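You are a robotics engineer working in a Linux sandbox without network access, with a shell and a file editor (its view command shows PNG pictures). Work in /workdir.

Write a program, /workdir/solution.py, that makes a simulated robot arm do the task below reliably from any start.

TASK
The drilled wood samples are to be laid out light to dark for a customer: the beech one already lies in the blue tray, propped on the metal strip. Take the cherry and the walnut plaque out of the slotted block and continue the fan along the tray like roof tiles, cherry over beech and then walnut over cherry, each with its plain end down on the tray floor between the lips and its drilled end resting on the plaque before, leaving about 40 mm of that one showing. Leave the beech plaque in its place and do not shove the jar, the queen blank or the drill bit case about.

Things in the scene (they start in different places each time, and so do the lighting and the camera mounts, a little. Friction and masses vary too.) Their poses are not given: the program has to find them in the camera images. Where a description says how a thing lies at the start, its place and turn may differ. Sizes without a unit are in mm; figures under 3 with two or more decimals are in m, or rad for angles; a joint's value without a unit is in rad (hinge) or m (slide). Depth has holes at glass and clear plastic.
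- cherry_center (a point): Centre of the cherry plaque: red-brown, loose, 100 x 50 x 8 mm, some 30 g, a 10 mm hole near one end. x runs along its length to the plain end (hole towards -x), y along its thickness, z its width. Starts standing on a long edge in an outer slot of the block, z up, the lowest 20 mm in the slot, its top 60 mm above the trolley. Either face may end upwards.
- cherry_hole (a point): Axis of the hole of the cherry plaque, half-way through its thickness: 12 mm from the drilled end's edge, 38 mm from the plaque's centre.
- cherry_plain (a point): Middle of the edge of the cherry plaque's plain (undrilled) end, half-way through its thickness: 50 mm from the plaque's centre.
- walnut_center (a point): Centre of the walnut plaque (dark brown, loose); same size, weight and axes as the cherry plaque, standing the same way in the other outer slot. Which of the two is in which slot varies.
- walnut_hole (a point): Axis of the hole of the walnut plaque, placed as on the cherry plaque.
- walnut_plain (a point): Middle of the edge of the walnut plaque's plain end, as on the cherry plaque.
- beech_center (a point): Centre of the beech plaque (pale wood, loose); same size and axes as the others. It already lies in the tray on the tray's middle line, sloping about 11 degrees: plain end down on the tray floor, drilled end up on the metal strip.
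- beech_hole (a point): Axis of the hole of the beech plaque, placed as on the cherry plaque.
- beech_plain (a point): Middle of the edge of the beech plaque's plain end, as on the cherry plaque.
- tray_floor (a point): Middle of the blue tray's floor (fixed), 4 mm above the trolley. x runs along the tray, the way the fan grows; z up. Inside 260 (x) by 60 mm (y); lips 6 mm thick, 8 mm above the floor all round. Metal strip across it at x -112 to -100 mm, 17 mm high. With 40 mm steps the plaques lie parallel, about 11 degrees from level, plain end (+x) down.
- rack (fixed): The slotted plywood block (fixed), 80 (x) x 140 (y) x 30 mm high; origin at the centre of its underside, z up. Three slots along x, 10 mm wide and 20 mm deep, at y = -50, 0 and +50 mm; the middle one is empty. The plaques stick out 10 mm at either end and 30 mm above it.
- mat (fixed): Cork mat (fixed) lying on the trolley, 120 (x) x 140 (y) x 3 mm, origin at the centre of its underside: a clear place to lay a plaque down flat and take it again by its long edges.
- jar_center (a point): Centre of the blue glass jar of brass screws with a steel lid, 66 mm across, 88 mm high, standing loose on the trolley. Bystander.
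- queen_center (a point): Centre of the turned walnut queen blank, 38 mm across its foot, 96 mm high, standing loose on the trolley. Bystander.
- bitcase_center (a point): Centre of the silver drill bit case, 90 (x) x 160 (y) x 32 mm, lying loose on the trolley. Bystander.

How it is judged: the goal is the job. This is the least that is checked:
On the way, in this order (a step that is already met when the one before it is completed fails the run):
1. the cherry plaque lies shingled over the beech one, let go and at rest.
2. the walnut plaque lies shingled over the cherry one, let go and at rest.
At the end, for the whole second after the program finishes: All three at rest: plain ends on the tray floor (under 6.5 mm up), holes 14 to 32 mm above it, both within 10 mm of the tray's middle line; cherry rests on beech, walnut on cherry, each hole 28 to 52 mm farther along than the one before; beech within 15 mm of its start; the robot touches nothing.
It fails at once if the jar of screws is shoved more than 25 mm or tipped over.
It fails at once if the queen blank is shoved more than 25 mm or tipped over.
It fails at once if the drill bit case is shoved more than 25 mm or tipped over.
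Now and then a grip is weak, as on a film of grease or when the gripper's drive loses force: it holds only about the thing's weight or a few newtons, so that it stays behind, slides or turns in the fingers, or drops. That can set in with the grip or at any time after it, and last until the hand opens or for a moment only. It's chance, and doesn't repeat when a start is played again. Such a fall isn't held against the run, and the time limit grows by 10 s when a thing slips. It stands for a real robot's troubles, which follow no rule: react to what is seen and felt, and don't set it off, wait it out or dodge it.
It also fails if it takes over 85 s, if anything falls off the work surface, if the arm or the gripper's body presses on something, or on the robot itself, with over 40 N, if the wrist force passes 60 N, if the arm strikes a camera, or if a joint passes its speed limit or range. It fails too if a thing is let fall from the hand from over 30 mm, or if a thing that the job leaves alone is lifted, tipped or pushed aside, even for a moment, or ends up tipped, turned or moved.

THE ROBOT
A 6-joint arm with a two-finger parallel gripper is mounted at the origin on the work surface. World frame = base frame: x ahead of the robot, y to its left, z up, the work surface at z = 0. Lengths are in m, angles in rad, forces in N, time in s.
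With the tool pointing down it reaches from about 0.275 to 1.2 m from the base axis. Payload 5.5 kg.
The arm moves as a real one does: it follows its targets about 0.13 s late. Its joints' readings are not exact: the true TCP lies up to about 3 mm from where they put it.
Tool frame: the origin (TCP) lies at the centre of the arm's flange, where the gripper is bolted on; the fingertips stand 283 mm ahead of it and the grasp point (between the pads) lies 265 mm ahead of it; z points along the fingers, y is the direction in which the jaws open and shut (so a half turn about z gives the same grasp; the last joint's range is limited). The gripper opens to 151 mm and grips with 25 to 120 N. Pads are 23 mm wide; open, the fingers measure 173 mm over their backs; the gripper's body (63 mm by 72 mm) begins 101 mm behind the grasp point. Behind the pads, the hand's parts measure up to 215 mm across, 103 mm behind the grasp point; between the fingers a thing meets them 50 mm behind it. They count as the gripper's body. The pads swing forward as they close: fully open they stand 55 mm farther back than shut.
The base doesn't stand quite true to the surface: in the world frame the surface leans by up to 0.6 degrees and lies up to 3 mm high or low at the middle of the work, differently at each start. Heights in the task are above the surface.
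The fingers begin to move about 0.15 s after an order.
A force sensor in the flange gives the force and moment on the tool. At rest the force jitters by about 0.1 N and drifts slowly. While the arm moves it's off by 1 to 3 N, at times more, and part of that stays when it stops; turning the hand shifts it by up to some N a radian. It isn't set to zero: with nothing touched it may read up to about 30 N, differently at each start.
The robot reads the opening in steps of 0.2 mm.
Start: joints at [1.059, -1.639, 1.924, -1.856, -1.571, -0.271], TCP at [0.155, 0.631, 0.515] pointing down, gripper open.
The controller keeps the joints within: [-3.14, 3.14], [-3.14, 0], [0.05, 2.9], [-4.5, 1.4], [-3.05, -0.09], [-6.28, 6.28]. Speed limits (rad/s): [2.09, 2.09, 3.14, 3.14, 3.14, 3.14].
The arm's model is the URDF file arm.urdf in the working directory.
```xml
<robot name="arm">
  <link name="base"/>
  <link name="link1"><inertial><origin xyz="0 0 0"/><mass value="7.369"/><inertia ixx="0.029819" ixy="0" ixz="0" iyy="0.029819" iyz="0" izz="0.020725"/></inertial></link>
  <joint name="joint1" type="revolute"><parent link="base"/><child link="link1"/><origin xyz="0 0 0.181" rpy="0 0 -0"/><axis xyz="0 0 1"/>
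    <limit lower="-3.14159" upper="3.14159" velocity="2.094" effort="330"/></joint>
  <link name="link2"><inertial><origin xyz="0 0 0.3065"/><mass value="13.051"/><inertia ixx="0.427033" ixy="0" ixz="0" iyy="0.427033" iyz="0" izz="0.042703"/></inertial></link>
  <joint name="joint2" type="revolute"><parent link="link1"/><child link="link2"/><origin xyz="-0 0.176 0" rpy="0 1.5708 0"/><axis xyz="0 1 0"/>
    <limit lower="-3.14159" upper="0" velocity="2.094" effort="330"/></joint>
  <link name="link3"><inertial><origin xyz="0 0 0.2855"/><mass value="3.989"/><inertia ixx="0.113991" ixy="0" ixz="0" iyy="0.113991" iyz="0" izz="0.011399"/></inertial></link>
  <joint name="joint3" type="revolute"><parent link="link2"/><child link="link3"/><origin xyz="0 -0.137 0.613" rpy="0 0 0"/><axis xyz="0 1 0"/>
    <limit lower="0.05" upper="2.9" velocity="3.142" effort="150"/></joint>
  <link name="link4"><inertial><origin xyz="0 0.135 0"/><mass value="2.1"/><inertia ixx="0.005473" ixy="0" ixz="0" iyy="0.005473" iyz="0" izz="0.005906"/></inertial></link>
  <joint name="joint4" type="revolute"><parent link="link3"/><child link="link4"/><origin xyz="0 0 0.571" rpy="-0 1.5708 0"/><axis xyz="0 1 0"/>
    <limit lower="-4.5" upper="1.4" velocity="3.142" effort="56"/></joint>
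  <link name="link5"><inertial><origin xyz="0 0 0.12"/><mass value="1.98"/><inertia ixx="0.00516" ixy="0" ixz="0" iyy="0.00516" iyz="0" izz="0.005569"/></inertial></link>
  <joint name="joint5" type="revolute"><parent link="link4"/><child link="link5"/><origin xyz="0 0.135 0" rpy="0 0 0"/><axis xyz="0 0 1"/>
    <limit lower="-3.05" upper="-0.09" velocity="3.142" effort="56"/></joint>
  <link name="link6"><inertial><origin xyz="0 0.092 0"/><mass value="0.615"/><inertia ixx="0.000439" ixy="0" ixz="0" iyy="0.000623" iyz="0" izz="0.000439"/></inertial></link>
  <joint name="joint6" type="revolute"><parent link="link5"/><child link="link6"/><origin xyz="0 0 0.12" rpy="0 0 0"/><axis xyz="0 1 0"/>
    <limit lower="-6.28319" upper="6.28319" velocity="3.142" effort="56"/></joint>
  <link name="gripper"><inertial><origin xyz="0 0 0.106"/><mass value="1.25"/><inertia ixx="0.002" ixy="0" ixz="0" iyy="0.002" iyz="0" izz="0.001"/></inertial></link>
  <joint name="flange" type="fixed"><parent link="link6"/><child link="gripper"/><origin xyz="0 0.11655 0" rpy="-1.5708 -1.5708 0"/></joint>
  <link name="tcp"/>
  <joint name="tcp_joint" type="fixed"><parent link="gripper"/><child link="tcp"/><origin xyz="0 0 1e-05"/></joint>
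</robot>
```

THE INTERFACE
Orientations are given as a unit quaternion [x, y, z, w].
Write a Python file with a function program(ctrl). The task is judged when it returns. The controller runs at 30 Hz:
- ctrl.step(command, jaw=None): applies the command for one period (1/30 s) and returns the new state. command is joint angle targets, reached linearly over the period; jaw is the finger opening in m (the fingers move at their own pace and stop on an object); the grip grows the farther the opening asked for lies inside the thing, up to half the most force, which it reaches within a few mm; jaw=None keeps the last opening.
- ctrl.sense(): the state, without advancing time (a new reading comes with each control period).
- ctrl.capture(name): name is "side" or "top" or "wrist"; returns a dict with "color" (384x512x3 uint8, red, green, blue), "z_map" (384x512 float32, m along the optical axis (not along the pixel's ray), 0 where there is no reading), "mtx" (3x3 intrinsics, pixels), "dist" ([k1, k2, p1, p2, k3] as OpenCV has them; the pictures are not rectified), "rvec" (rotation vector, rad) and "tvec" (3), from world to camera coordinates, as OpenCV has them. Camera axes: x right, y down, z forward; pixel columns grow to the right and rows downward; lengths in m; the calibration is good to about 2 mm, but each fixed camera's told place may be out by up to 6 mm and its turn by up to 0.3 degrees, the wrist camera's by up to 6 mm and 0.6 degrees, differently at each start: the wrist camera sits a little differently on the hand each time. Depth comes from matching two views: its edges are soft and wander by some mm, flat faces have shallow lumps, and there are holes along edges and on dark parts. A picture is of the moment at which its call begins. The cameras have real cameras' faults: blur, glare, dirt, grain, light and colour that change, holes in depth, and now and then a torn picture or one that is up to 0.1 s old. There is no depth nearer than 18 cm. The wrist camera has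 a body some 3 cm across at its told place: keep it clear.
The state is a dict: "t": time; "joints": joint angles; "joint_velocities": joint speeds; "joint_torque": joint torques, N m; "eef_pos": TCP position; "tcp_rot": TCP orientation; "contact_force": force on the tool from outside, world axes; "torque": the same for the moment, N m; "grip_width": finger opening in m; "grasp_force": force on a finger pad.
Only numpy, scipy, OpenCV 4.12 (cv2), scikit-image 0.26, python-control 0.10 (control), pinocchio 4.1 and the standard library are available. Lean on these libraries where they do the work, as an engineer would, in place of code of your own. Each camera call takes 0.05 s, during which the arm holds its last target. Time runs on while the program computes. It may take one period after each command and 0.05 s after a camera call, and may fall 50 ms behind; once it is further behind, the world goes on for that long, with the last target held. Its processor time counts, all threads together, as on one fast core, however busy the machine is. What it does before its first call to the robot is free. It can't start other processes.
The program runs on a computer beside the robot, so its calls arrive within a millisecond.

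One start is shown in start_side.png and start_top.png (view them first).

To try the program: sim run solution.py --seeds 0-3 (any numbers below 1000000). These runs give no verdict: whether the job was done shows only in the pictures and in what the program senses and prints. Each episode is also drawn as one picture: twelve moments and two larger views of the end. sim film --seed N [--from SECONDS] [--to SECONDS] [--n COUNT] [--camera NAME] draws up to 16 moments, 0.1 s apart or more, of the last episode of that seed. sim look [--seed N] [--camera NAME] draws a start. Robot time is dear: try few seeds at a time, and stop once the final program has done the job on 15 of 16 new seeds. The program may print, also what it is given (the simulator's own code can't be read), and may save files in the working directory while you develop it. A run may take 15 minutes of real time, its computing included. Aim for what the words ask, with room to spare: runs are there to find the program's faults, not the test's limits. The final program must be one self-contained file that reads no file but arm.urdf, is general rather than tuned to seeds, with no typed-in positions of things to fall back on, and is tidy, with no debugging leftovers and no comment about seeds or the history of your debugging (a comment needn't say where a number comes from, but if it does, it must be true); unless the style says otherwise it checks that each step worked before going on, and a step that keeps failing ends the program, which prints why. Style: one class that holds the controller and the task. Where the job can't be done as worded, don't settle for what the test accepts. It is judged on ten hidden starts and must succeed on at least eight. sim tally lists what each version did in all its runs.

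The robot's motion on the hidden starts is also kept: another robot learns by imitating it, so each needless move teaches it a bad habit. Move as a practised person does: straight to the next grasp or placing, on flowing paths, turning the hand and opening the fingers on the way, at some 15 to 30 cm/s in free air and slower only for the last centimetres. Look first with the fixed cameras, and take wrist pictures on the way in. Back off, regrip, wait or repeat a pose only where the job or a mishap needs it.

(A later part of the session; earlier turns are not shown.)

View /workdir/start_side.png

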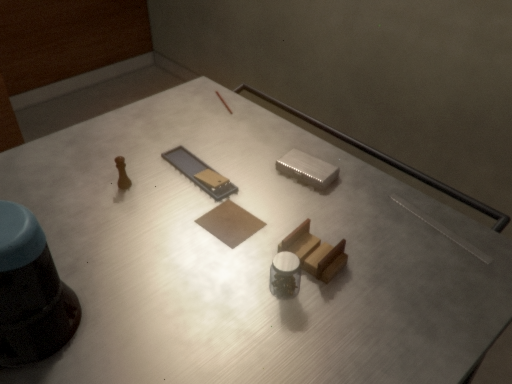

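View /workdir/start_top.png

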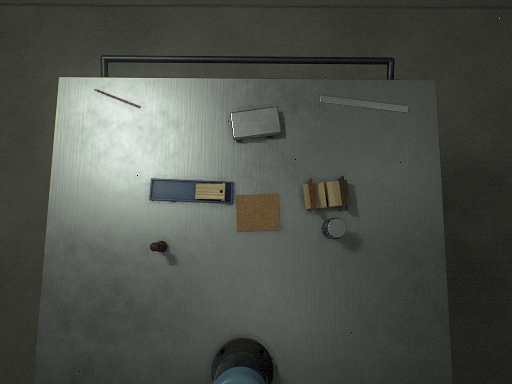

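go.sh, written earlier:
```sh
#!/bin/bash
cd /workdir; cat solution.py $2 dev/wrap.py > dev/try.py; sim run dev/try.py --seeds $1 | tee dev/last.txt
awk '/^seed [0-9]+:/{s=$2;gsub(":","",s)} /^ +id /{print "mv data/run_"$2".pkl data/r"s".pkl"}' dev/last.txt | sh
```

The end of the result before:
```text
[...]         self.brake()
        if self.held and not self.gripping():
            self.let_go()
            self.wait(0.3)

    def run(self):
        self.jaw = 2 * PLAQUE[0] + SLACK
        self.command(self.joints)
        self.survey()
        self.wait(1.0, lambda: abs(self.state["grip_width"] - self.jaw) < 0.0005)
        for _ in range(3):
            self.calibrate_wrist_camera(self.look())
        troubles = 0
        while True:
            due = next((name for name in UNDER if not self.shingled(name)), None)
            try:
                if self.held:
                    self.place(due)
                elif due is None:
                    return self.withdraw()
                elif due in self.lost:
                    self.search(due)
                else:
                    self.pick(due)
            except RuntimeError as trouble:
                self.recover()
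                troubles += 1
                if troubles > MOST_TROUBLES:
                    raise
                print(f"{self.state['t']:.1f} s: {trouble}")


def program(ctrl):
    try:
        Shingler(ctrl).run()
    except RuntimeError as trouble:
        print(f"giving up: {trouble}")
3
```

```bash
cd /workdir; export OMP_NUM_THREADS=1 OPENBLAS_NUM_THREADS=1; cat > dev/t13.py <<'E'
from off import *
import glob
src=open('solution.py').read().replace("walnut, cherry = sorted(slots, key=redness)","walnut, cherry = sorted(slots, key=redness);print(' red %.2f %.2f'%(redness(walnut),redness(cherry)),end='')").replace("                self.posts.append(","                print(' post',len(crown),round(radius*1000),end='');self.posts.append(").replace("        return found\n","        print(' %.2f'%best,end='');return found\n")
G={};exec(src,G)
for s in range(2,12):
    d=pickle.load(open(f'data/s{s}.pkl','rb'));r=G['Shingler'](Fake(d['state'],d));print(s,end='');r.survey();print()
for s in (0,1,6,20,21,22,23,24,25,30,31,32,33,34):
    tr,sh,ev,fx=load(s);f=Fake(sh[0][1],{'top':[sh[0][2],sh[1][2]],'side':[sh[2][2]]});r=G['Shingler'](f);print(s,end='');r.survey();o=[]
    for k,pose,p,g in ev:
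        if p is None or isinstance(g,str):continue
        n,f.state,x=sh[k];f.shots[n]=[x];v=r.look(n);v.pose=pose
        R,Gr,B=r.tint(v,to_world(p,grid(np.linspace(-.03,.04,8),[0],np.linspace(0,.018,4)*np.sign(p[2,2]))))
        o.append((np.median(R-Gr),np.median(Gr-B)))
    print('\n    ',' '.join('%d/%d'%(a*100,b*100) for a,b in o))
E
python dev/t13.py
```

```text
2 0.92 0.95 0.95 post 66 14 post 270 30 0.96 red 0.24 0.46
3 0.97 0.93 0.91 post 290 32 post 39 11 0.96 red 0.26 0.45
4 0.94 0.94 0.92 post 278 31 post 51 13 0.96 red 0.19 0.39
5 0.91 0.95 0.91 post 66 15 post 288 32 0.94 red 0.21 0.34
6 0.90 0.96 0.92 post 284 31 post 69 15 0.96 red 0.14 0.29
7 0.95 0.96 0.92 post 297 31 post 66 15 0.96 red 0.17 0.22
8 0.91 0.96 0.92 post 281 31 post 73 15 0.95 red 0.16 0.34
9 0.94 0.96 0.93 post 50 14 post 268 30 0.96 red 0.14 0.32
10 0.91 0.96 0.94 post 45 13 post 280 31 0.96 red 0.12 0.30
11 0.96 0.96 0.92 post 49 11 post 287 31 0.95 red 0.10 0.28
0 0.91 0.93 0.90 post 66 15 post 306 32 0.59 red 0.25 0.36
     15/4 14/4 16/3 11/2 9/1 8/1 9/2 8/1 8/2 6/3 4/3 5/3
1 0.88 0.97 0.91 post 45 12 post 267 30 0.95 red 0.11 0.33
     17/6 15/6 17/3 10/3 10/3 12/2 6/6 7/6 5/4 7/1 6/3 6/2 5/2 3/1 4/1 3/2
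6 0.90 0.96 0.92 post 284 32 post 67 15 0.96 red 0.14 0.29
     13/3 12/3 15/3 10/2 10/2 8/1 10/2 3/1 3/1 4/0 5/4 5/3 4/3
20 0.90 0.95 0.94 post 272 30 post 48 12 0.96 red 0.15 0.37
     20/8 19/7 19/8 20/5 19/4 18/3 18/3 7/3 7/5 4/2 6/5 6/4 6/4
21 0.93 0.96 0.93 post 68 15 post 288 30 0.97 red 0.11 0.24
     21/7 20/7 21/5 21/5 17/3 17/3 17/3 11/6 11/6 10/4 10/4 9/4 9/4 8/4
22 0.93 0.96 0.89 post 311 31 post 51 13 0.55 red 0.16 0.30
     22/6 19/5 24/5 16/3 16/2 15/3 8/3 8/2 8/1 6/3 6/2 5/3
23 0.94 0.97 0.94 post 301 32 post 49 13 0.93 red 0.14 0.29
     21/7 19/7 16/1 15/4 14/3 15/3 12/8 11/9 8/4 7/4 7/4 6/4
24 0.94 0.92 0.93 post 276 30 post 43 11 0.97 red 0.23 0.37
     17/2 16/2 17/2 15/2 15/2 16/2 15/2 10/5 10/5 9/3 8/2 8/3 8/3 8/3 8/3 7/2
25 0.94 0.98 0.89 post 261 31 post 54 14 0.95 red 0.09 0.29
     20/4 20/5 20/3 17/4 17/4 17/4 12/8 12/9 12/9 11/7 11/7 7/5 8/5 8/5
30 0.94 0.93 0.89 post 51 13 post 294 30 0.95 red 0.21 0.36
     18/6 20/8 24/6 5/8 11/1 15/2 15/2 16/1 17/1 17/2 18/3 9/5 7/3 0/-1 7/3 11/4 7/3 9/2 12/4 11/4 11/4
31 0.92 0.94 0.93 post 269 30 post 55 13 0.96 red 0.12 0.33
     7/-1 13/1 11/0 18/2 18/2 17/2 9/6 3/2 8/3 9/5 9/5 9/5 9/5 9/4
32 0.94 0.97 0.88 post 62 14 post 294 30 0.73 red 0.14 0.35
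     18/6 17/7 17/4 15/2 21/3 20/3 21/3 18/3 18/4 18/5 8/5 7/5 5/3 5/1 2/0
33 0.92 0.93 0.91 post 76 16 post 304 31 0.96 red 0.14 0.32
     14/7 14/8 14/4 19/2 17/2 16/2 15/2 18/3 18/4 18/4 8/5 7/6 8/5 1/2 7/5 7/5 7/5 7/3 4/3 5/3 5/2
34 0.92 0.96 0.89 post 56 13 post 279 31 0.94 red 0.16 0.37
     20/6 19/6 23/5 17/3 17/3 17/3 15/11 14/11 12/9 7/3 7/3 7/3 7/3
```

```bash
cd /workdir; export OMP_NUM_THREADS=1 OPENBLAS_NUM_THREADS=1; PYTHONPATH=dev python - <<'E'
from ed import Ed
r=Ed()
r("        self.map_shift = np.zeros(3) ","        self.top_pose = None                # the top camera's pose in its map\n        self.map_shift = np.zeros(3) ")
r("        self.untouched = set(UNDER) ","        self.wood_votes = 0.0               # evidence that cherry and walnut are named rightly\n        self.untouched = set(UNDER) ")
r.between("        def redness(pose):","        plain_x = STRIP_X[1]",'''        def redness(pose):
            total = 0
            for view, doubt in ((top, 0.004), (side, 0.012)):
                ridge = grid(np.linspace(-0.035, 0.035, 15), np.linspace(-doubt, doubt, 7), [0.022])
                total += np.median(self.redness(view, to_world(pose, ridge)).reshape(15, 7), 0).max()
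            return total

        walnut, cherry = sorted(slots, key=redness)
        self.wood_votes = redness(cherry) - redness(walnut)
''')
r('''    @staticmethod
    def match(''','''    def redness(self, view, points):
        red, green, blue = self.tint(view, points)
        return red - green - np.abs(green - blue) / 2

    @staticmethod
    def match(''')
r('''    def measure_held(self, view):''','''    def check_woods(self, view):
        """Compare the colours of the two plaques from close by, while both stand in the block."""
        shades = []
        for name in UNDER:
            points = self.cloud(view, raised(self.plaques[name], 0.012), PLAQUE + [-0.02, 0.003, -0.016])
            if len(points) < 100:
                return
            shades.append(np.median(self.redness(view, points)))
        self.wood_votes += 3 * (shades[0] - shades[1])
        if self.wood_votes < 0:
            self.wood_votes *= -1
            self.plaques.update(cherry=self.plaques["walnut"], walnut=self.plaques["cherry"])
            raise RuntimeError("the cherry plaque is the one in the other slot")

    def measure_held(self, view):''')
r('''            self.lost.discard(name)
            self.plaques[name] = self.hole_first(name, view, seen)
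''','''            self.lost.discard(name)
            if len(self.untouched) == 2:
                self.check_woods(view)
            self.plaques[name] = self.hole_first(name, view, seen)
''')
r('''        for name, pose in self.plaques.items():
            if box_distance(pose[:3, 3], tray, TRAY) < 0.025:
                self.plaques[name] = fitted @ np.linalg.inv(tray) @ pose
''','''        turning = fitted @ np.linalg.inv(self.fixed["tray"])
        for name, pose in self.plaques.items():
            if box_distance(pose[:3, 3], fitted, TRAY) < 0.025:
                self.plaques[name] = turning @ pose
''')
r('''                return goal, confirmed
            self.brake()''','''                return goal, confirmed
            self.settle()''')
r('''            if attempt == 2:
                self.brake()''','''            if attempt == 2:
                self.settle()''')
r('''        if within(hand, make_pose(way_in[1] * above) @ goal, 0.03, 12) and self.jaw > grip.width:
''','''        lined_up = within(hand, make_pose(way_in[1] * above) @ goal, min(0.005 + 0.4 * above, 0.03), 12)
        if lined_up and self.jaw > grip.width:
''')
r('''        for self.jaw in width + np.r_[np.linspace(-2 * GIVE, 0.001, 6), SLACK]:
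''','''        for opening in width + np.r_[np.linspace(-2 * GIVE, 0.001, 6), SLACK]:
            self.jaw = opening
''')
r('''    def loose_points(self, view):
        """The largest heap of brown points that the map does not explain."""''','''    def loose_heaps(self, view):
        """Heaps of brownish points that the map does not explain, the largest first."""''')
r('''        if len(points) == 0:
            return points
        red,''','''        if len(points) == 0:
            return []
        red,''')
r.between("        points = points[(red - blue > 0.04)","    def rough_pose",'''        points = points[(red - blue > 0.02) & (things > 0.0045) & (bystanders > 0.005) & ~on_hand]
        if len(points) == 0:
            return []
        cells = np.floor((points[:, :2] - points[:, :2].min(0)) / 0.006).astype(int)
        taken = np.zeros(cells.max(0) + 1, bool)
        taken[tuple(cells.T)] = True
        heaps = ndimage.label(taken)[0][tuple(cells.T)]
        sizes = np.bincount(heaps)
        points = to_world(view.pose, to_local(level.pose, points))
        return [points[heaps == heap] for heap in np.argsort(-sizes)[:3] if sizes[heap] > 70]

''')
r.between("    def sight(self","    def recover",'''    def is_mapped(self, pose):
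        """Whether a pose is that of a plaque whose place is known anyway."""
        return any(np.all(np.abs(to_local(self.plaques[name], pose[:3, 3])) < [0.03, 0.006, 0.02])
                   or (name in self.untouched and box_distance(pose[:3, 3], self.plaques[name], PLAQUE) < 0.01)
                   for name in self.plaques.keys() - self.lost)

    def review_tray(self, view):
        """Measure the tray and the plaques in it again, as far as they are in sight."""
        if np.linalg.norm((view.hand - self.fixed["tray"])[:2, 3]) < 0.22 and self.measure_tray(view):
            for name in self.plaques.keys() - self.lost - self.untouched:
                seen = self.measure_plaque(view, self.poses_around(self.plaques[name], 0.009))
                if seen is not None and self.plaque_scores(view, seen[None])[0] > 0.45:
                    self.plaques[name] = seen

    def sight(self, name, trust_rough=False):
        """Look for a lost plaque with the wrist camera. Returns where it may be, if not found."""
        view = self.look()
        self.review_tray(view)
        seen, likely = None, None
        for heap in self.loose_heaps(view):
            rough = self.rough_pose(view, heap)
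            if not self.is_mapped(rough):
                likely = rough if likely is None else likely
                guesses = np.vstack([self.plaques[name][None], self.poses_around(rough, 0.018)])
                seen = self.measure_plaque(view, guesses)
                if seen is not None and not self.is_mapped(seen):
                    break
                seen = None
        if seen is None and (likely is None or not trust_rough):
            return None if likely is None else likely[:3, 3]

        pose = likely if seen is None else seen
        if not within(pose, self.plaques[name], 0.02, 20):
            self.hole_votes[name] = 0.0
        level = self.levelled(SimpleNamespace(**vars(view))) @ np.linalg.inv(view.pose)
        surface = pose[2, 3] - to_world(level, pose[:3, 3])[2]
        self.shift_map(UP * (surface - self.map_shift[2]))
        self.plaques[name] = pose if seen is None else self.hole_first(name, view, pose)
        self.untouched.discard(name)
        self.lost.discard(name)
        return None

    def spot_from_above(self):
        view = self.look("top")
        view.pose = make_pose(self.map_shift) @ self.top_pose
        heaps = self.loose_heaps(view)
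        return heaps[0].mean(0) if heaps else None

    def search(self, name):
        """Find a lost plaque: from where the hand is if it can, else from right above it."""
        place = self.sight(name)
        if name not in self.lost:
            return
        if place is None:
            place = self.spot_from_above()
        for share in (0.45, 1.0):       # of the way back to the start, to clear the top camera's view
            if place is None:
                self.move_to(self.turning_path(self.home, [share])[0])
                place = self.spot_from_above()
        if place is None:
            raise RuntimeError(f"no camera shows the {name} plaque")
        rotation = hand_rotation([hand_angles(self.hand_pose(self.joints))[0], 0, 0])
        self.move_to(make_pose(place + 0.12 * UP - 0.03 * rotation[:, 0], rotation))
        for trust_rough in (False, True):
            self.sight(name, trust_rough)
            if name not in self.lost:
                return
        raise RuntimeError(f"the wrist camera does not show the {name} plaque")

''')
r('''            self.fixed[name] = make_pose(pose[:3, 3] * [1, 1, 0], turn(UP * np.arctan2(pose[1, 0], pose[0, 0])))
''','''            yaw = np.arctan2(pose[1, 0], pose[0, 0])
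            self.fixed[name] = make_pose(pose[:3, 3] * [1, 1, 0], turn(UP * yaw))
''')
r('''            grips.append(SimpleNamespace(pose=make_pose(tip - ahead * tip_ahead(width), rotation), width=width,
                                         cost=leans[abs(degrees)] + shallow + 20 * abs(offset)))
''','''            grips.append(SimpleNamespace(pose=make_pose(tip - ahead * tip_ahead(width), rotation),
                                         width=width, cost=leans[abs(degrees)] + shallow + 20 * abs(offset)))
''')
r('''        blobs, count = ndimage''','''        self.posts = []
        blobs, count = ndimage''')
r('''        red, _, blue = self.tint(top, points)
''','''        if len(self.posts) < 2:
            raise RuntimeError("the top camera does not show both the jar and the queen blank")

        red, _, blue = self.tint(top, points)
''')
r.between("    def run(self):","def program",'''    def prepare(self):
        """Map the scene while the fingers go to their working opening, then calibrate on them."""
        self.jaw = 2 * PLAQUE[0] + SLACK
        self.command(self.joints)
        self.survey()
        self.wait(1.0, lambda: abs(self.state["grip_width"] - self.jaw) < 0.0005)
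        for _ in range(3):
            self.calibrate_wrist_camera(self.look())

    def next_step(self):
        """Do what the job needs next. True when it is finished."""
        if not self.plaques:
            self.prepare()
        due = next((name for name in UNDER if not self.shingled(name)), None)
        if self.held:
            self.place(due)
        elif due is None:
            self.withdraw()
            return True
        elif due in self.lost:
            self.search(due)
        else:
            self.pick(due)
        return False

    def run(self):
        troubles = 0
        while troubles <= MOST_TROUBLES:
            try:
                if self.next_step():
                    print("the plaques lie light to dark")
                    return
            except RuntimeError as trouble:
                print(f"{self.state['t']:.1f} s: {trouble}")
                troubles += 1
                self.recover()
        print("giving up: these troubles keep coming back")


''')
i=r.t.index("def program")
r.t=r.t[:i]+'''def program(ctrl):
    Shingler(ctrl).run()
'''
r('''        if not self.wait(1.0, lambda: self.state["grip_width"] > self.jaw - SLACK / 2):
            raise RuntimeError("the fingers do not open")
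''','''        return self.wait(1.0, lambda: self.state["grip_width"] > self.jaw - SLACK / 2)
''')
r('''        """Open the hand, slowly at first so that the pads do not flick the plaque."""''','''        """Open the hand, slowly at first so as not to flick the plaque. True once it is open."""''')
r('''-0.003)
        self.let_go()
''','''-0.003)
        if not self.let_go():
            raise RuntimeError("the fingers do not open")
''')
r.save()
E
cat > dev/t14.py <<'E'
from off import *
for s in (20,21,22,23,24,25,30,31,32,33,34):
    tr,sh,ev,fx=load(s);f=Fake(sh[0][1],{'top':[sh[0][2],sh[1][2]],'side':[sh[2][2]]});r=Shingler(f);r.survey();o=[r.wood_votes]
    f.state=sh[3][1];f.shots['wrist']=[sh[3][2]];r.calibrate_wrist_camera(r.look())
    for k in [e[0] for e in ev][:2]:
        f.state=sh[k][1];f.shots['wrist']=[sh[k][2]];v=r.look()
        seen=r.measure_plaque(v,r.poses_around(r.plaques['cherry'],.015));r.shift_map(difference(seen,r.plaques['cherry'])[:3]);r.check_woods(v);o.append(r.wood_votes)
    print(s,np.array(o))
E
python dev/t14.py
# misplacement tests: first cherry laid 8 mm sideways (on the lip), first walnut 17 mm too far along
cat > dev/hook.py <<'E'

_tg=Shingler.tray_goal;_lg=Shingler.let_go;_n=[0]
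def _t(self):
    g=_tg(self);T=self.fixed['tray']
    if _n[0]==0:return make_pose(T[:3,1]*.009+UP*.008)@g
    if _n[0]==2:return make_pose(T[:3,0]*.017)@g
    return g
def _l(self):_n[0]+=1;return _lg(self)
Shingler.tray_goal=_t;Shingler.let_go=_l
E
dev/go.sh 35 dev/hook.py
```

```text
20 [0.22 0.57 0.9 ]
21 [0.14 0.46 0.76]
22 [0.15 0.53 0.91]
23 [0.16 0.5  0.84]
24 [0.13 0.34 0.51]
25 [0.2  0.48 0.76]
30 [0.14 0.41 0.68]
31 [0.21 0.34 0.56]
32 [0.21 0.56 0.86]
33 [0.18 0.38 0.57]
34 [0.21 0.45 0.68]
seed 35: ran (40.61 s, 0.61 s of it while the program computed)
  peaks (forces smoothed over 0.04 s; joint_speed as a share of its limit): {'wrist_N': 10.7, 'joint_speed': 0.74}
  printed:
     0.47 follow [100.8  -0.  -45. ] [ 520.  -330.7   26.8] F 0.0 w 110.2
     5.56 aim [-1.8  0.1 -3.5 -0.2 -0.1 -0. ] False held None {'cherry': 0.79, 'walnut': 0.1}
     5.78 aim [-1.6  0.4 -3.8 -0.3  0.1  0. ] True held None {'cherry': 1.39, 'walnut': 0.1}
     7.66 follow [-166.9   12.3   45. ] [624.6 170.2  30.6] F 52.2 w 98.1
     11.14 aim [ 5.6 -2.   5.2  0.5 -0.3 -0.3] False held [-0.8  0.   0.7  0.  -0.   0.5] 
     11.36 aim [ 5.1 -1.7  5.3  0.6 -0.4 -0.2] True held [-0.8  0.   0.8 -0.1 -0.4  0.5] 
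     13.31 follow [-79.2   0.  -45. ] [ 503.8 -226.6   28.5] F 0.0 w 107.3
       plain [26.5 10.1 11.4] hole [-60.8   6.8  22. ] under [-101.1   -0.    20.7]
    14.1 s: the cherry plaque does not lie as it should
     14.22 sight 14 None (array([622.8, 165.7,  21.8]), array([-9.6, 89.5, -1. ]), 5.1)
     14.22 follow [-165.7    6.1   19.4] [626.5 166.9  24.4] F 0.0 w 110.0
     15.33 aim [-1.9  0.3 -0.4 -0.1 -0.1 -1.4] False held None {'cherry': 6.04, 'walnut': 0.1}
     15.58 aim [-1.6  0.3 -0.5 -0.1 -0.4 -1.9] True held None {'cherry': 6.99, 'walnut': 0.1}
     17.50 follow [-167.5   11.4   20.5] [634.9 168.6  22.9] F 50.4 w 98.1
     18.25 aim [-0.7 -0.1 -0.4 -0.6  0.7 -0.9] False held [-0.8  0.   0.6  0.5  0.3 -0.3] 
     18.50 aim [-0.5 -0.1 -0.3 -0.7  0.5 -0.7] True held [-0.8  0.   0.6  0.5  0.1 -0.1] 
     20.42 follow [-79.2   0.  -45. ] [ 503.  -227.4   27.1] F 0.0 w 107.3
    the cherry plaque lies on the beech one
       plain [26.3  0.1  4. ] hole [-60.1  -0.2  20.8] under [-101.1   -0.    20.7]
     22.83 aim [-5.4 -1.6 -2.4  0.3 -0.2 -0.3] False held None {'cherry': 9.82, 'walnut': 0.84}
     23.05 aim [-5.2 -1.9 -2.1  0.2 -0.5  0.2] True held None {'cherry': 9.82, 'walnut': 1.71}
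     24.97 follow [ 12.2 -11.5  45. ] [604.4 220.6  24.9] F 52.9 w 98.1
     27.85 aim [ 2.7  0.  -1.3 -0.5 -0.4 -0. ] False held [-0.6  0.   0.2  0.2  0.   0.1] 
     28.07 aim [ 1.7 -0.3  0.2 -1.2 -0.4 -0.1] True held [-0.9  0.  -0.   0.2 -0.2 -0. ] 
     29.98 follow [ 12.  -12.7  44.9] [638.3 235.  107.9] F 0.0 w 107.3
       plain [81.4 10.7  3.4] hole [-4.6 -1.3 17.9] under [-60.1  -0.2  20.8]
    30.8 s: the walnut plaque does not lie as it should
     30.87 sight 29 None (array([613.9, 220.2,  14.6]), array([-15.9,  88.6,  -0.2]), 0.94)
     30.87 follow [-74.   -0.1   9.8] [613.4 222.1  30.1] F 0.0 w 110.0
     32.64 aim [ 3.5  1.   0.4  0.4  0.3 -3.7] False held None {'cherry': 9.82, 'walnut': 1.89}
     32.89 aim [ 3.6  1.2  0.4  0.5  0.1 -3.8] True held None {'cherry': 9.82, 'walnut': 2.85}
     34.77 follow [-77.8   0.7   7.2] [617.6 208.2  33.4] F 34.3 w 48.2
     35.52 aim [ 1.5  1.3  1.2  0.3  0.6 -1.2] False held [-0.3 -0.   0.8  0.6  0.1 -0.6] 
     35.77 aim [ 2.1  0.9  1.   0.2  0.5 -1.1] True held [-0.5 -0.   0.7  0.7  0.2 -0.7] 
     37.73 follow [-78.8   0.3   7.6] [620.6 203.3 124.3] F 0.0 w 57.3
    the walnut plaque lies on the cherry one
       plain [66.9  0.1  3.7] hole [-19.5   0.6  20.6] under [-60.1  -0.2  20.8]
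    the plaques lie light to dark
     end 39.0 cam [ 5.5 -1.5  0.3] [0.1 0.1 0.6] map [ 2.  -2.7 -1. ]
    id 326845
seed 35 drawn, picture: /workdir/pics/film_30_35.png
1 run
```

```bash
cd /workdir; export OMP_NUM_THREADS=1 OPENBLAS_NUM_THREADS=1; python dev/show.py 35 26 28 29 30
```

View /workdir/m.png

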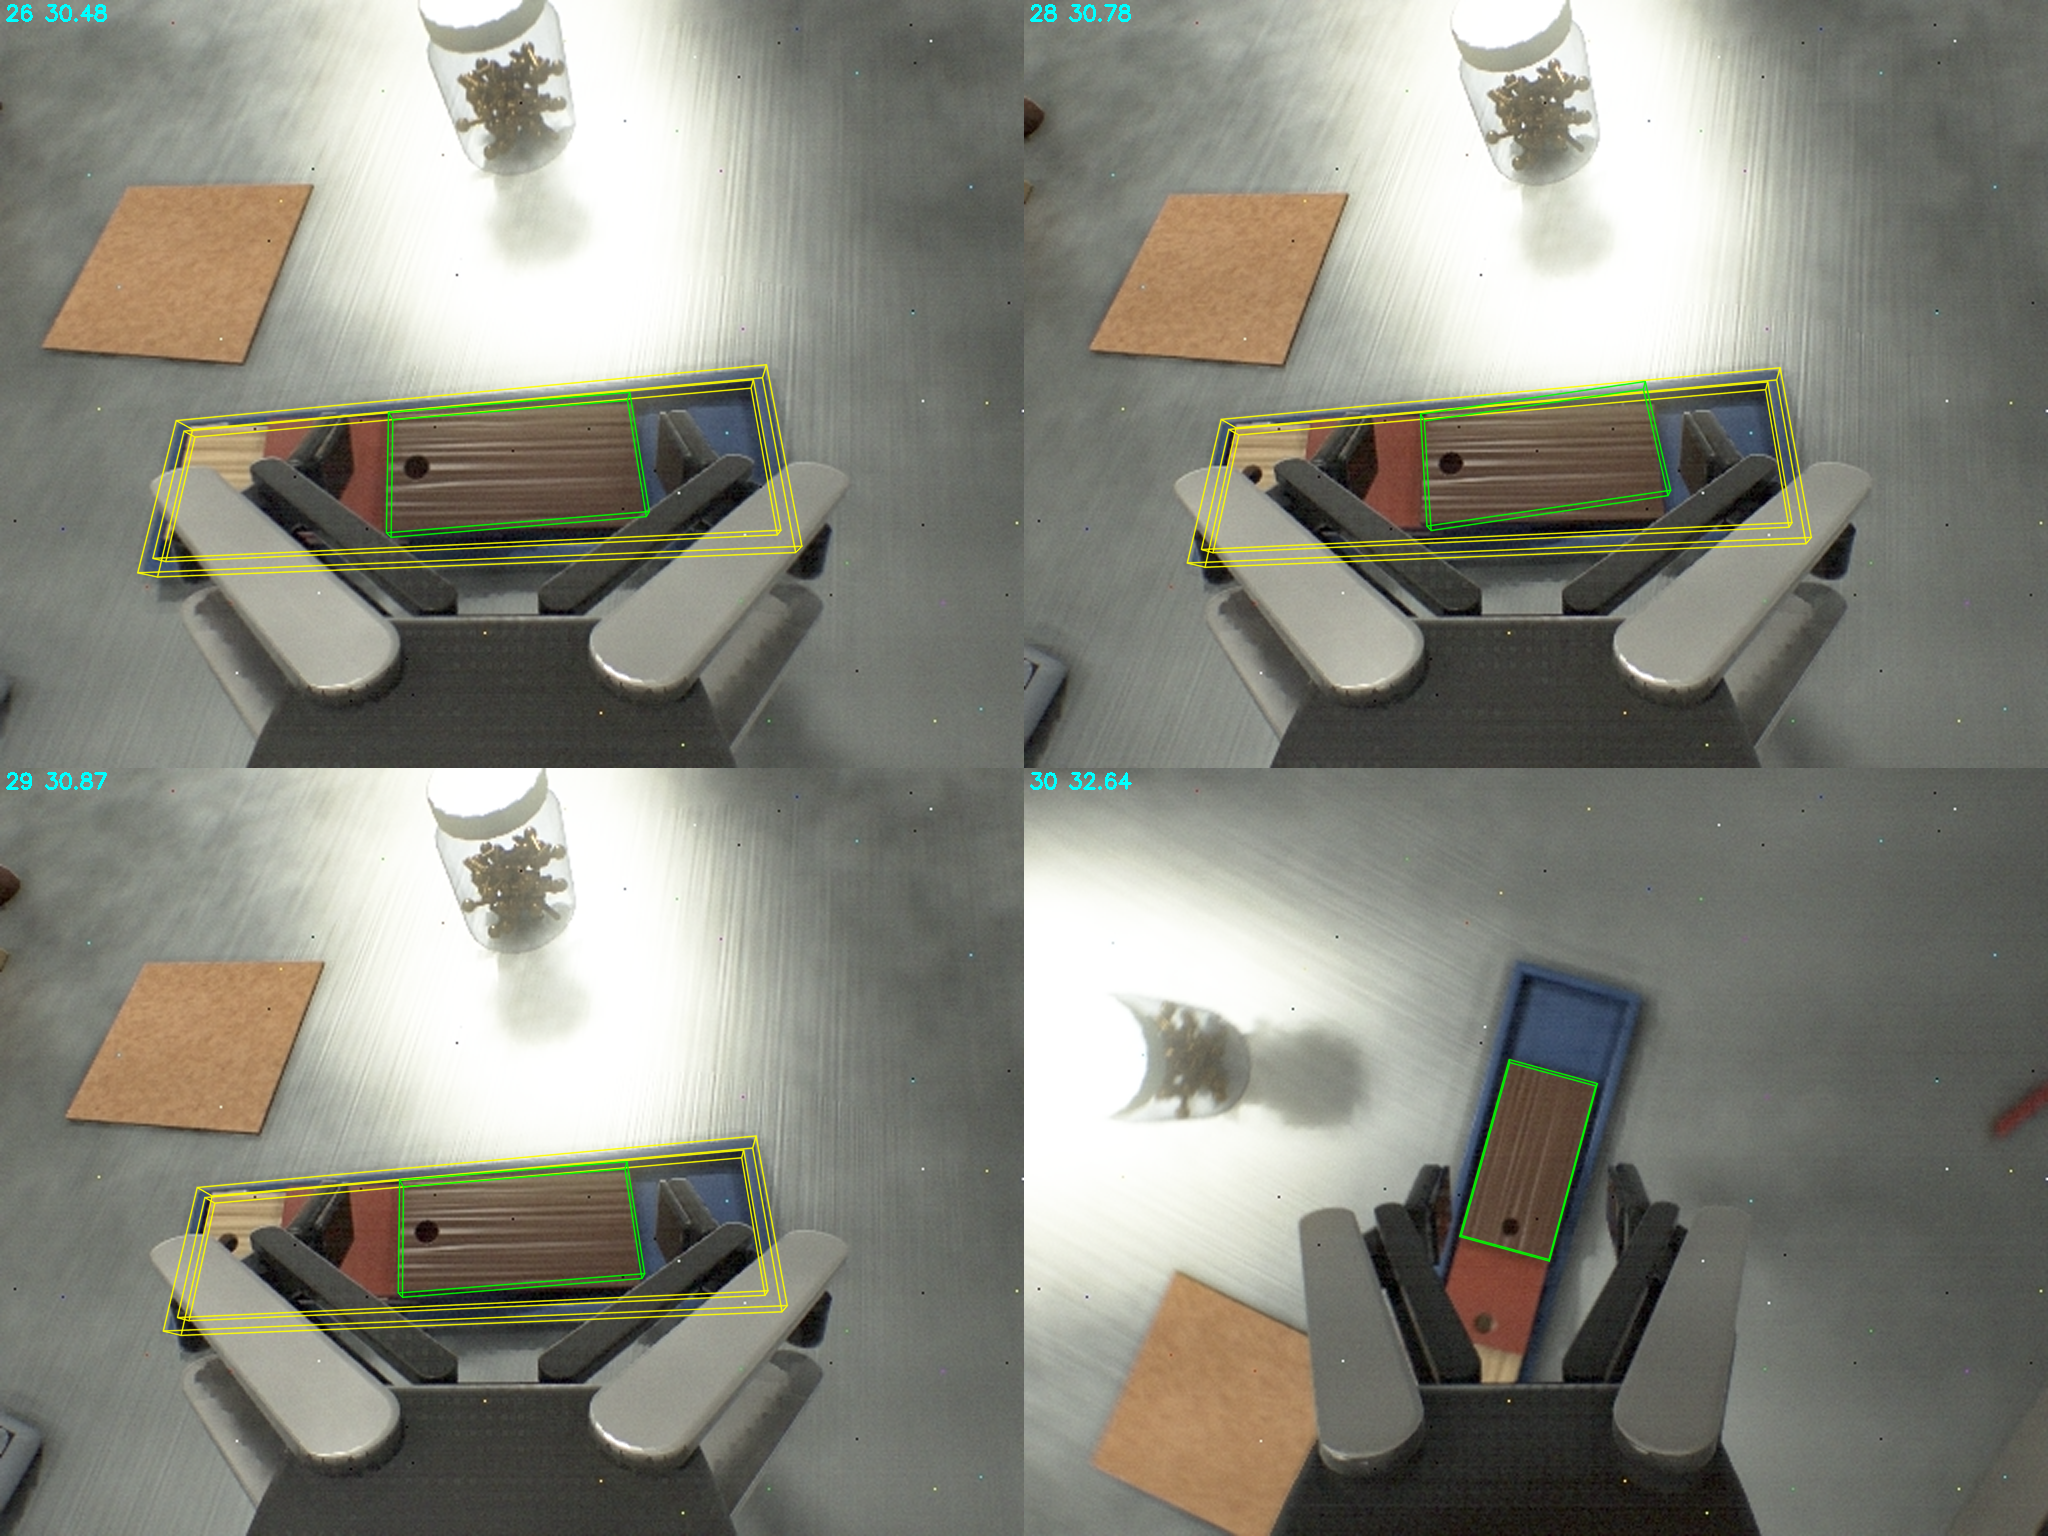

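```bash
cd /workdir; export OMP_NUM_THREADS=1 OPENBLAS_NUM_THREADS=1; cat > dev/t15.py <<'E'
from off import *
rng=np.random.default_rng(0);E={'tray':[],'held':[],'slot':[]}
for s in (20,21,22,23,24,25,30,31,32,33,34,35):
    tr,sh,ev,fx=load(s);f=Fake(sh[0][1],{});r=Shingler(f);last=None
    for k,pose,p,g in ev:
        if isinstance(g,str):last=p;continue
        if p is None:continue
        n,f.state,x=sh[k];f.shots[n]=[x];v=r.look(n);v.pose=pose
        kind='held' if f.state['grip_width']<.1 and f.state['grasp_force']>5 else 'slot' if abs(p[2,2])>.9 else 'tray'
        out=[]
        for i in range(4):
            q=nudged(p,np.r_[rng.uniform(-.003,.003,3),rng.uniform(-.025,.025,3)])
            if kind=='tray' and s==35 and k in(26,27,28,29):q=nudged(q,np.r_[0,0,0,0,0,np.arctan2(last[1,0],last[0,0])-np.arctan2(p[1,0],p[0,0])])
            q=r.measure_plaque(v,r.poses_around(q,.009))
            if q is not None:out.append(to_world(q,grid([-.05,.05],[0],[0])) @ p[:3,2]);qq=q
        if len(out)>1:
            e=np.ptp(out,0).max()*1000;E[kind].append(e)
            if e>2 or (s==35 and k in(26,28,29)):print(s,k,kind,round(e,1),last is not None and to_local(last,to_world(qq,grid([-.05,.05],[0],[0])))[:,1]*1000)
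for k,e in E.items():print(k,len(e),np.mean(e).round(2),np.max(e).round(1))
E
python dev/t15.py
PYTHONPATH=dev python - <<'E'
from ed import Ed
r=Ed()
r("""        rise = ndimage.gaussian_filter1d(np.hypot(hue, 0.35 * shade), 1.2, order=1)[:, 3:-3]
""","""        unlike = np.hypot(hue, 0.35 * shade)
        rise = ndimage.gaussian_filter1d(unlike, 1.2, order=1)[:, 3:-3]
""")
r("""        rows, peak = np.arange""","""        # Elsewhere an edge counts as far as it has the box's own colour just inside it.
        rise[~falls] *= np.exp(-(unlike[~falls, :-6] / 0.8) ** 2)
        rows, peak = np.arange""")
r("""        for attempt in range(3):
            if attempt == 2:""","""        for attempt in range(3):
            self.plaques[name] = self.tile_pose(name)
            if attempt == 2:""")
r.save()
E
echo after; python dev/t15.py; python dev/t9.py | tail -1; python dev/t3.py 2>&1 | head -4
```

```text
20 7 held 2.9 False
24 12 held 2.3 [143.22  45.79]
25 13 held 3.7 [ -17.25 -115.18]
30 18 slot 7.7 [ -17.23 -114.39]
33 14 held 5.9 False
33 20 slot 11.6 [  8.11 -90.13]
34 14 held 2.2 [134.33  35.46]
35 26 tray 0.1 [-2.12  4.65]
35 28 tray 0.4 [-2.01  4.62]
35 29 tray 1.3 [-3.8   4.37]
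35 33 held 7.1 [-3.74 -2.1 ]
35 34 held 6.7 [-0.76  0.51]
tray 46 0.3 1.4
held 91 0.65 7.1
slot 59 0.52 11.6
after
23 12 held 2.0 [ -95.93 -195.69]
25 13 held 2.5 [ -16.36 -114.38]
25 13 held 2.0 [ -16.3  -114.29]
30 18 slot 5.4 [ -17.5  -114.72]
31 14 held 2.5 [121.47  22.3 ]
33 14 held 5.8 False
33 20 slot 30.9 [  3.27 -92.31]
34 14 held 2.5 [134.33  35.45]
35 26 tray 0.2 [-1.75  3.75]
35 28 tray 0.5 [-1.54  4.02]
35 29 tray 0.6 [-2.41  2.79]
35 33 held 6.6 [-3.79 -2.18]
35 34 held 6.6 [-0.81  0.45]
tray 46 0.28 1.3
held 91 0.62 6.6
slot 59 0.83 30.9
34.441487389169446 0.2635778742006996 held hole 0.16433252 0.91738325
[151, 139, 114, 114, 114, 114, 114, 114, 114, 114, 114, 114, 114, 114, 114, 114, 114, 114, 114, 114, 114, 114, 114, 151, 125, 112, 100, 65, 50, 112]
Traceback (most recent call last):
  File "/workdir/dev/t3.py", line 8, in <module>
    use(l);r.camera_shift[:]=0;r.calibrate_wrist_camera();o.append(r.camera_shift*1000)
```

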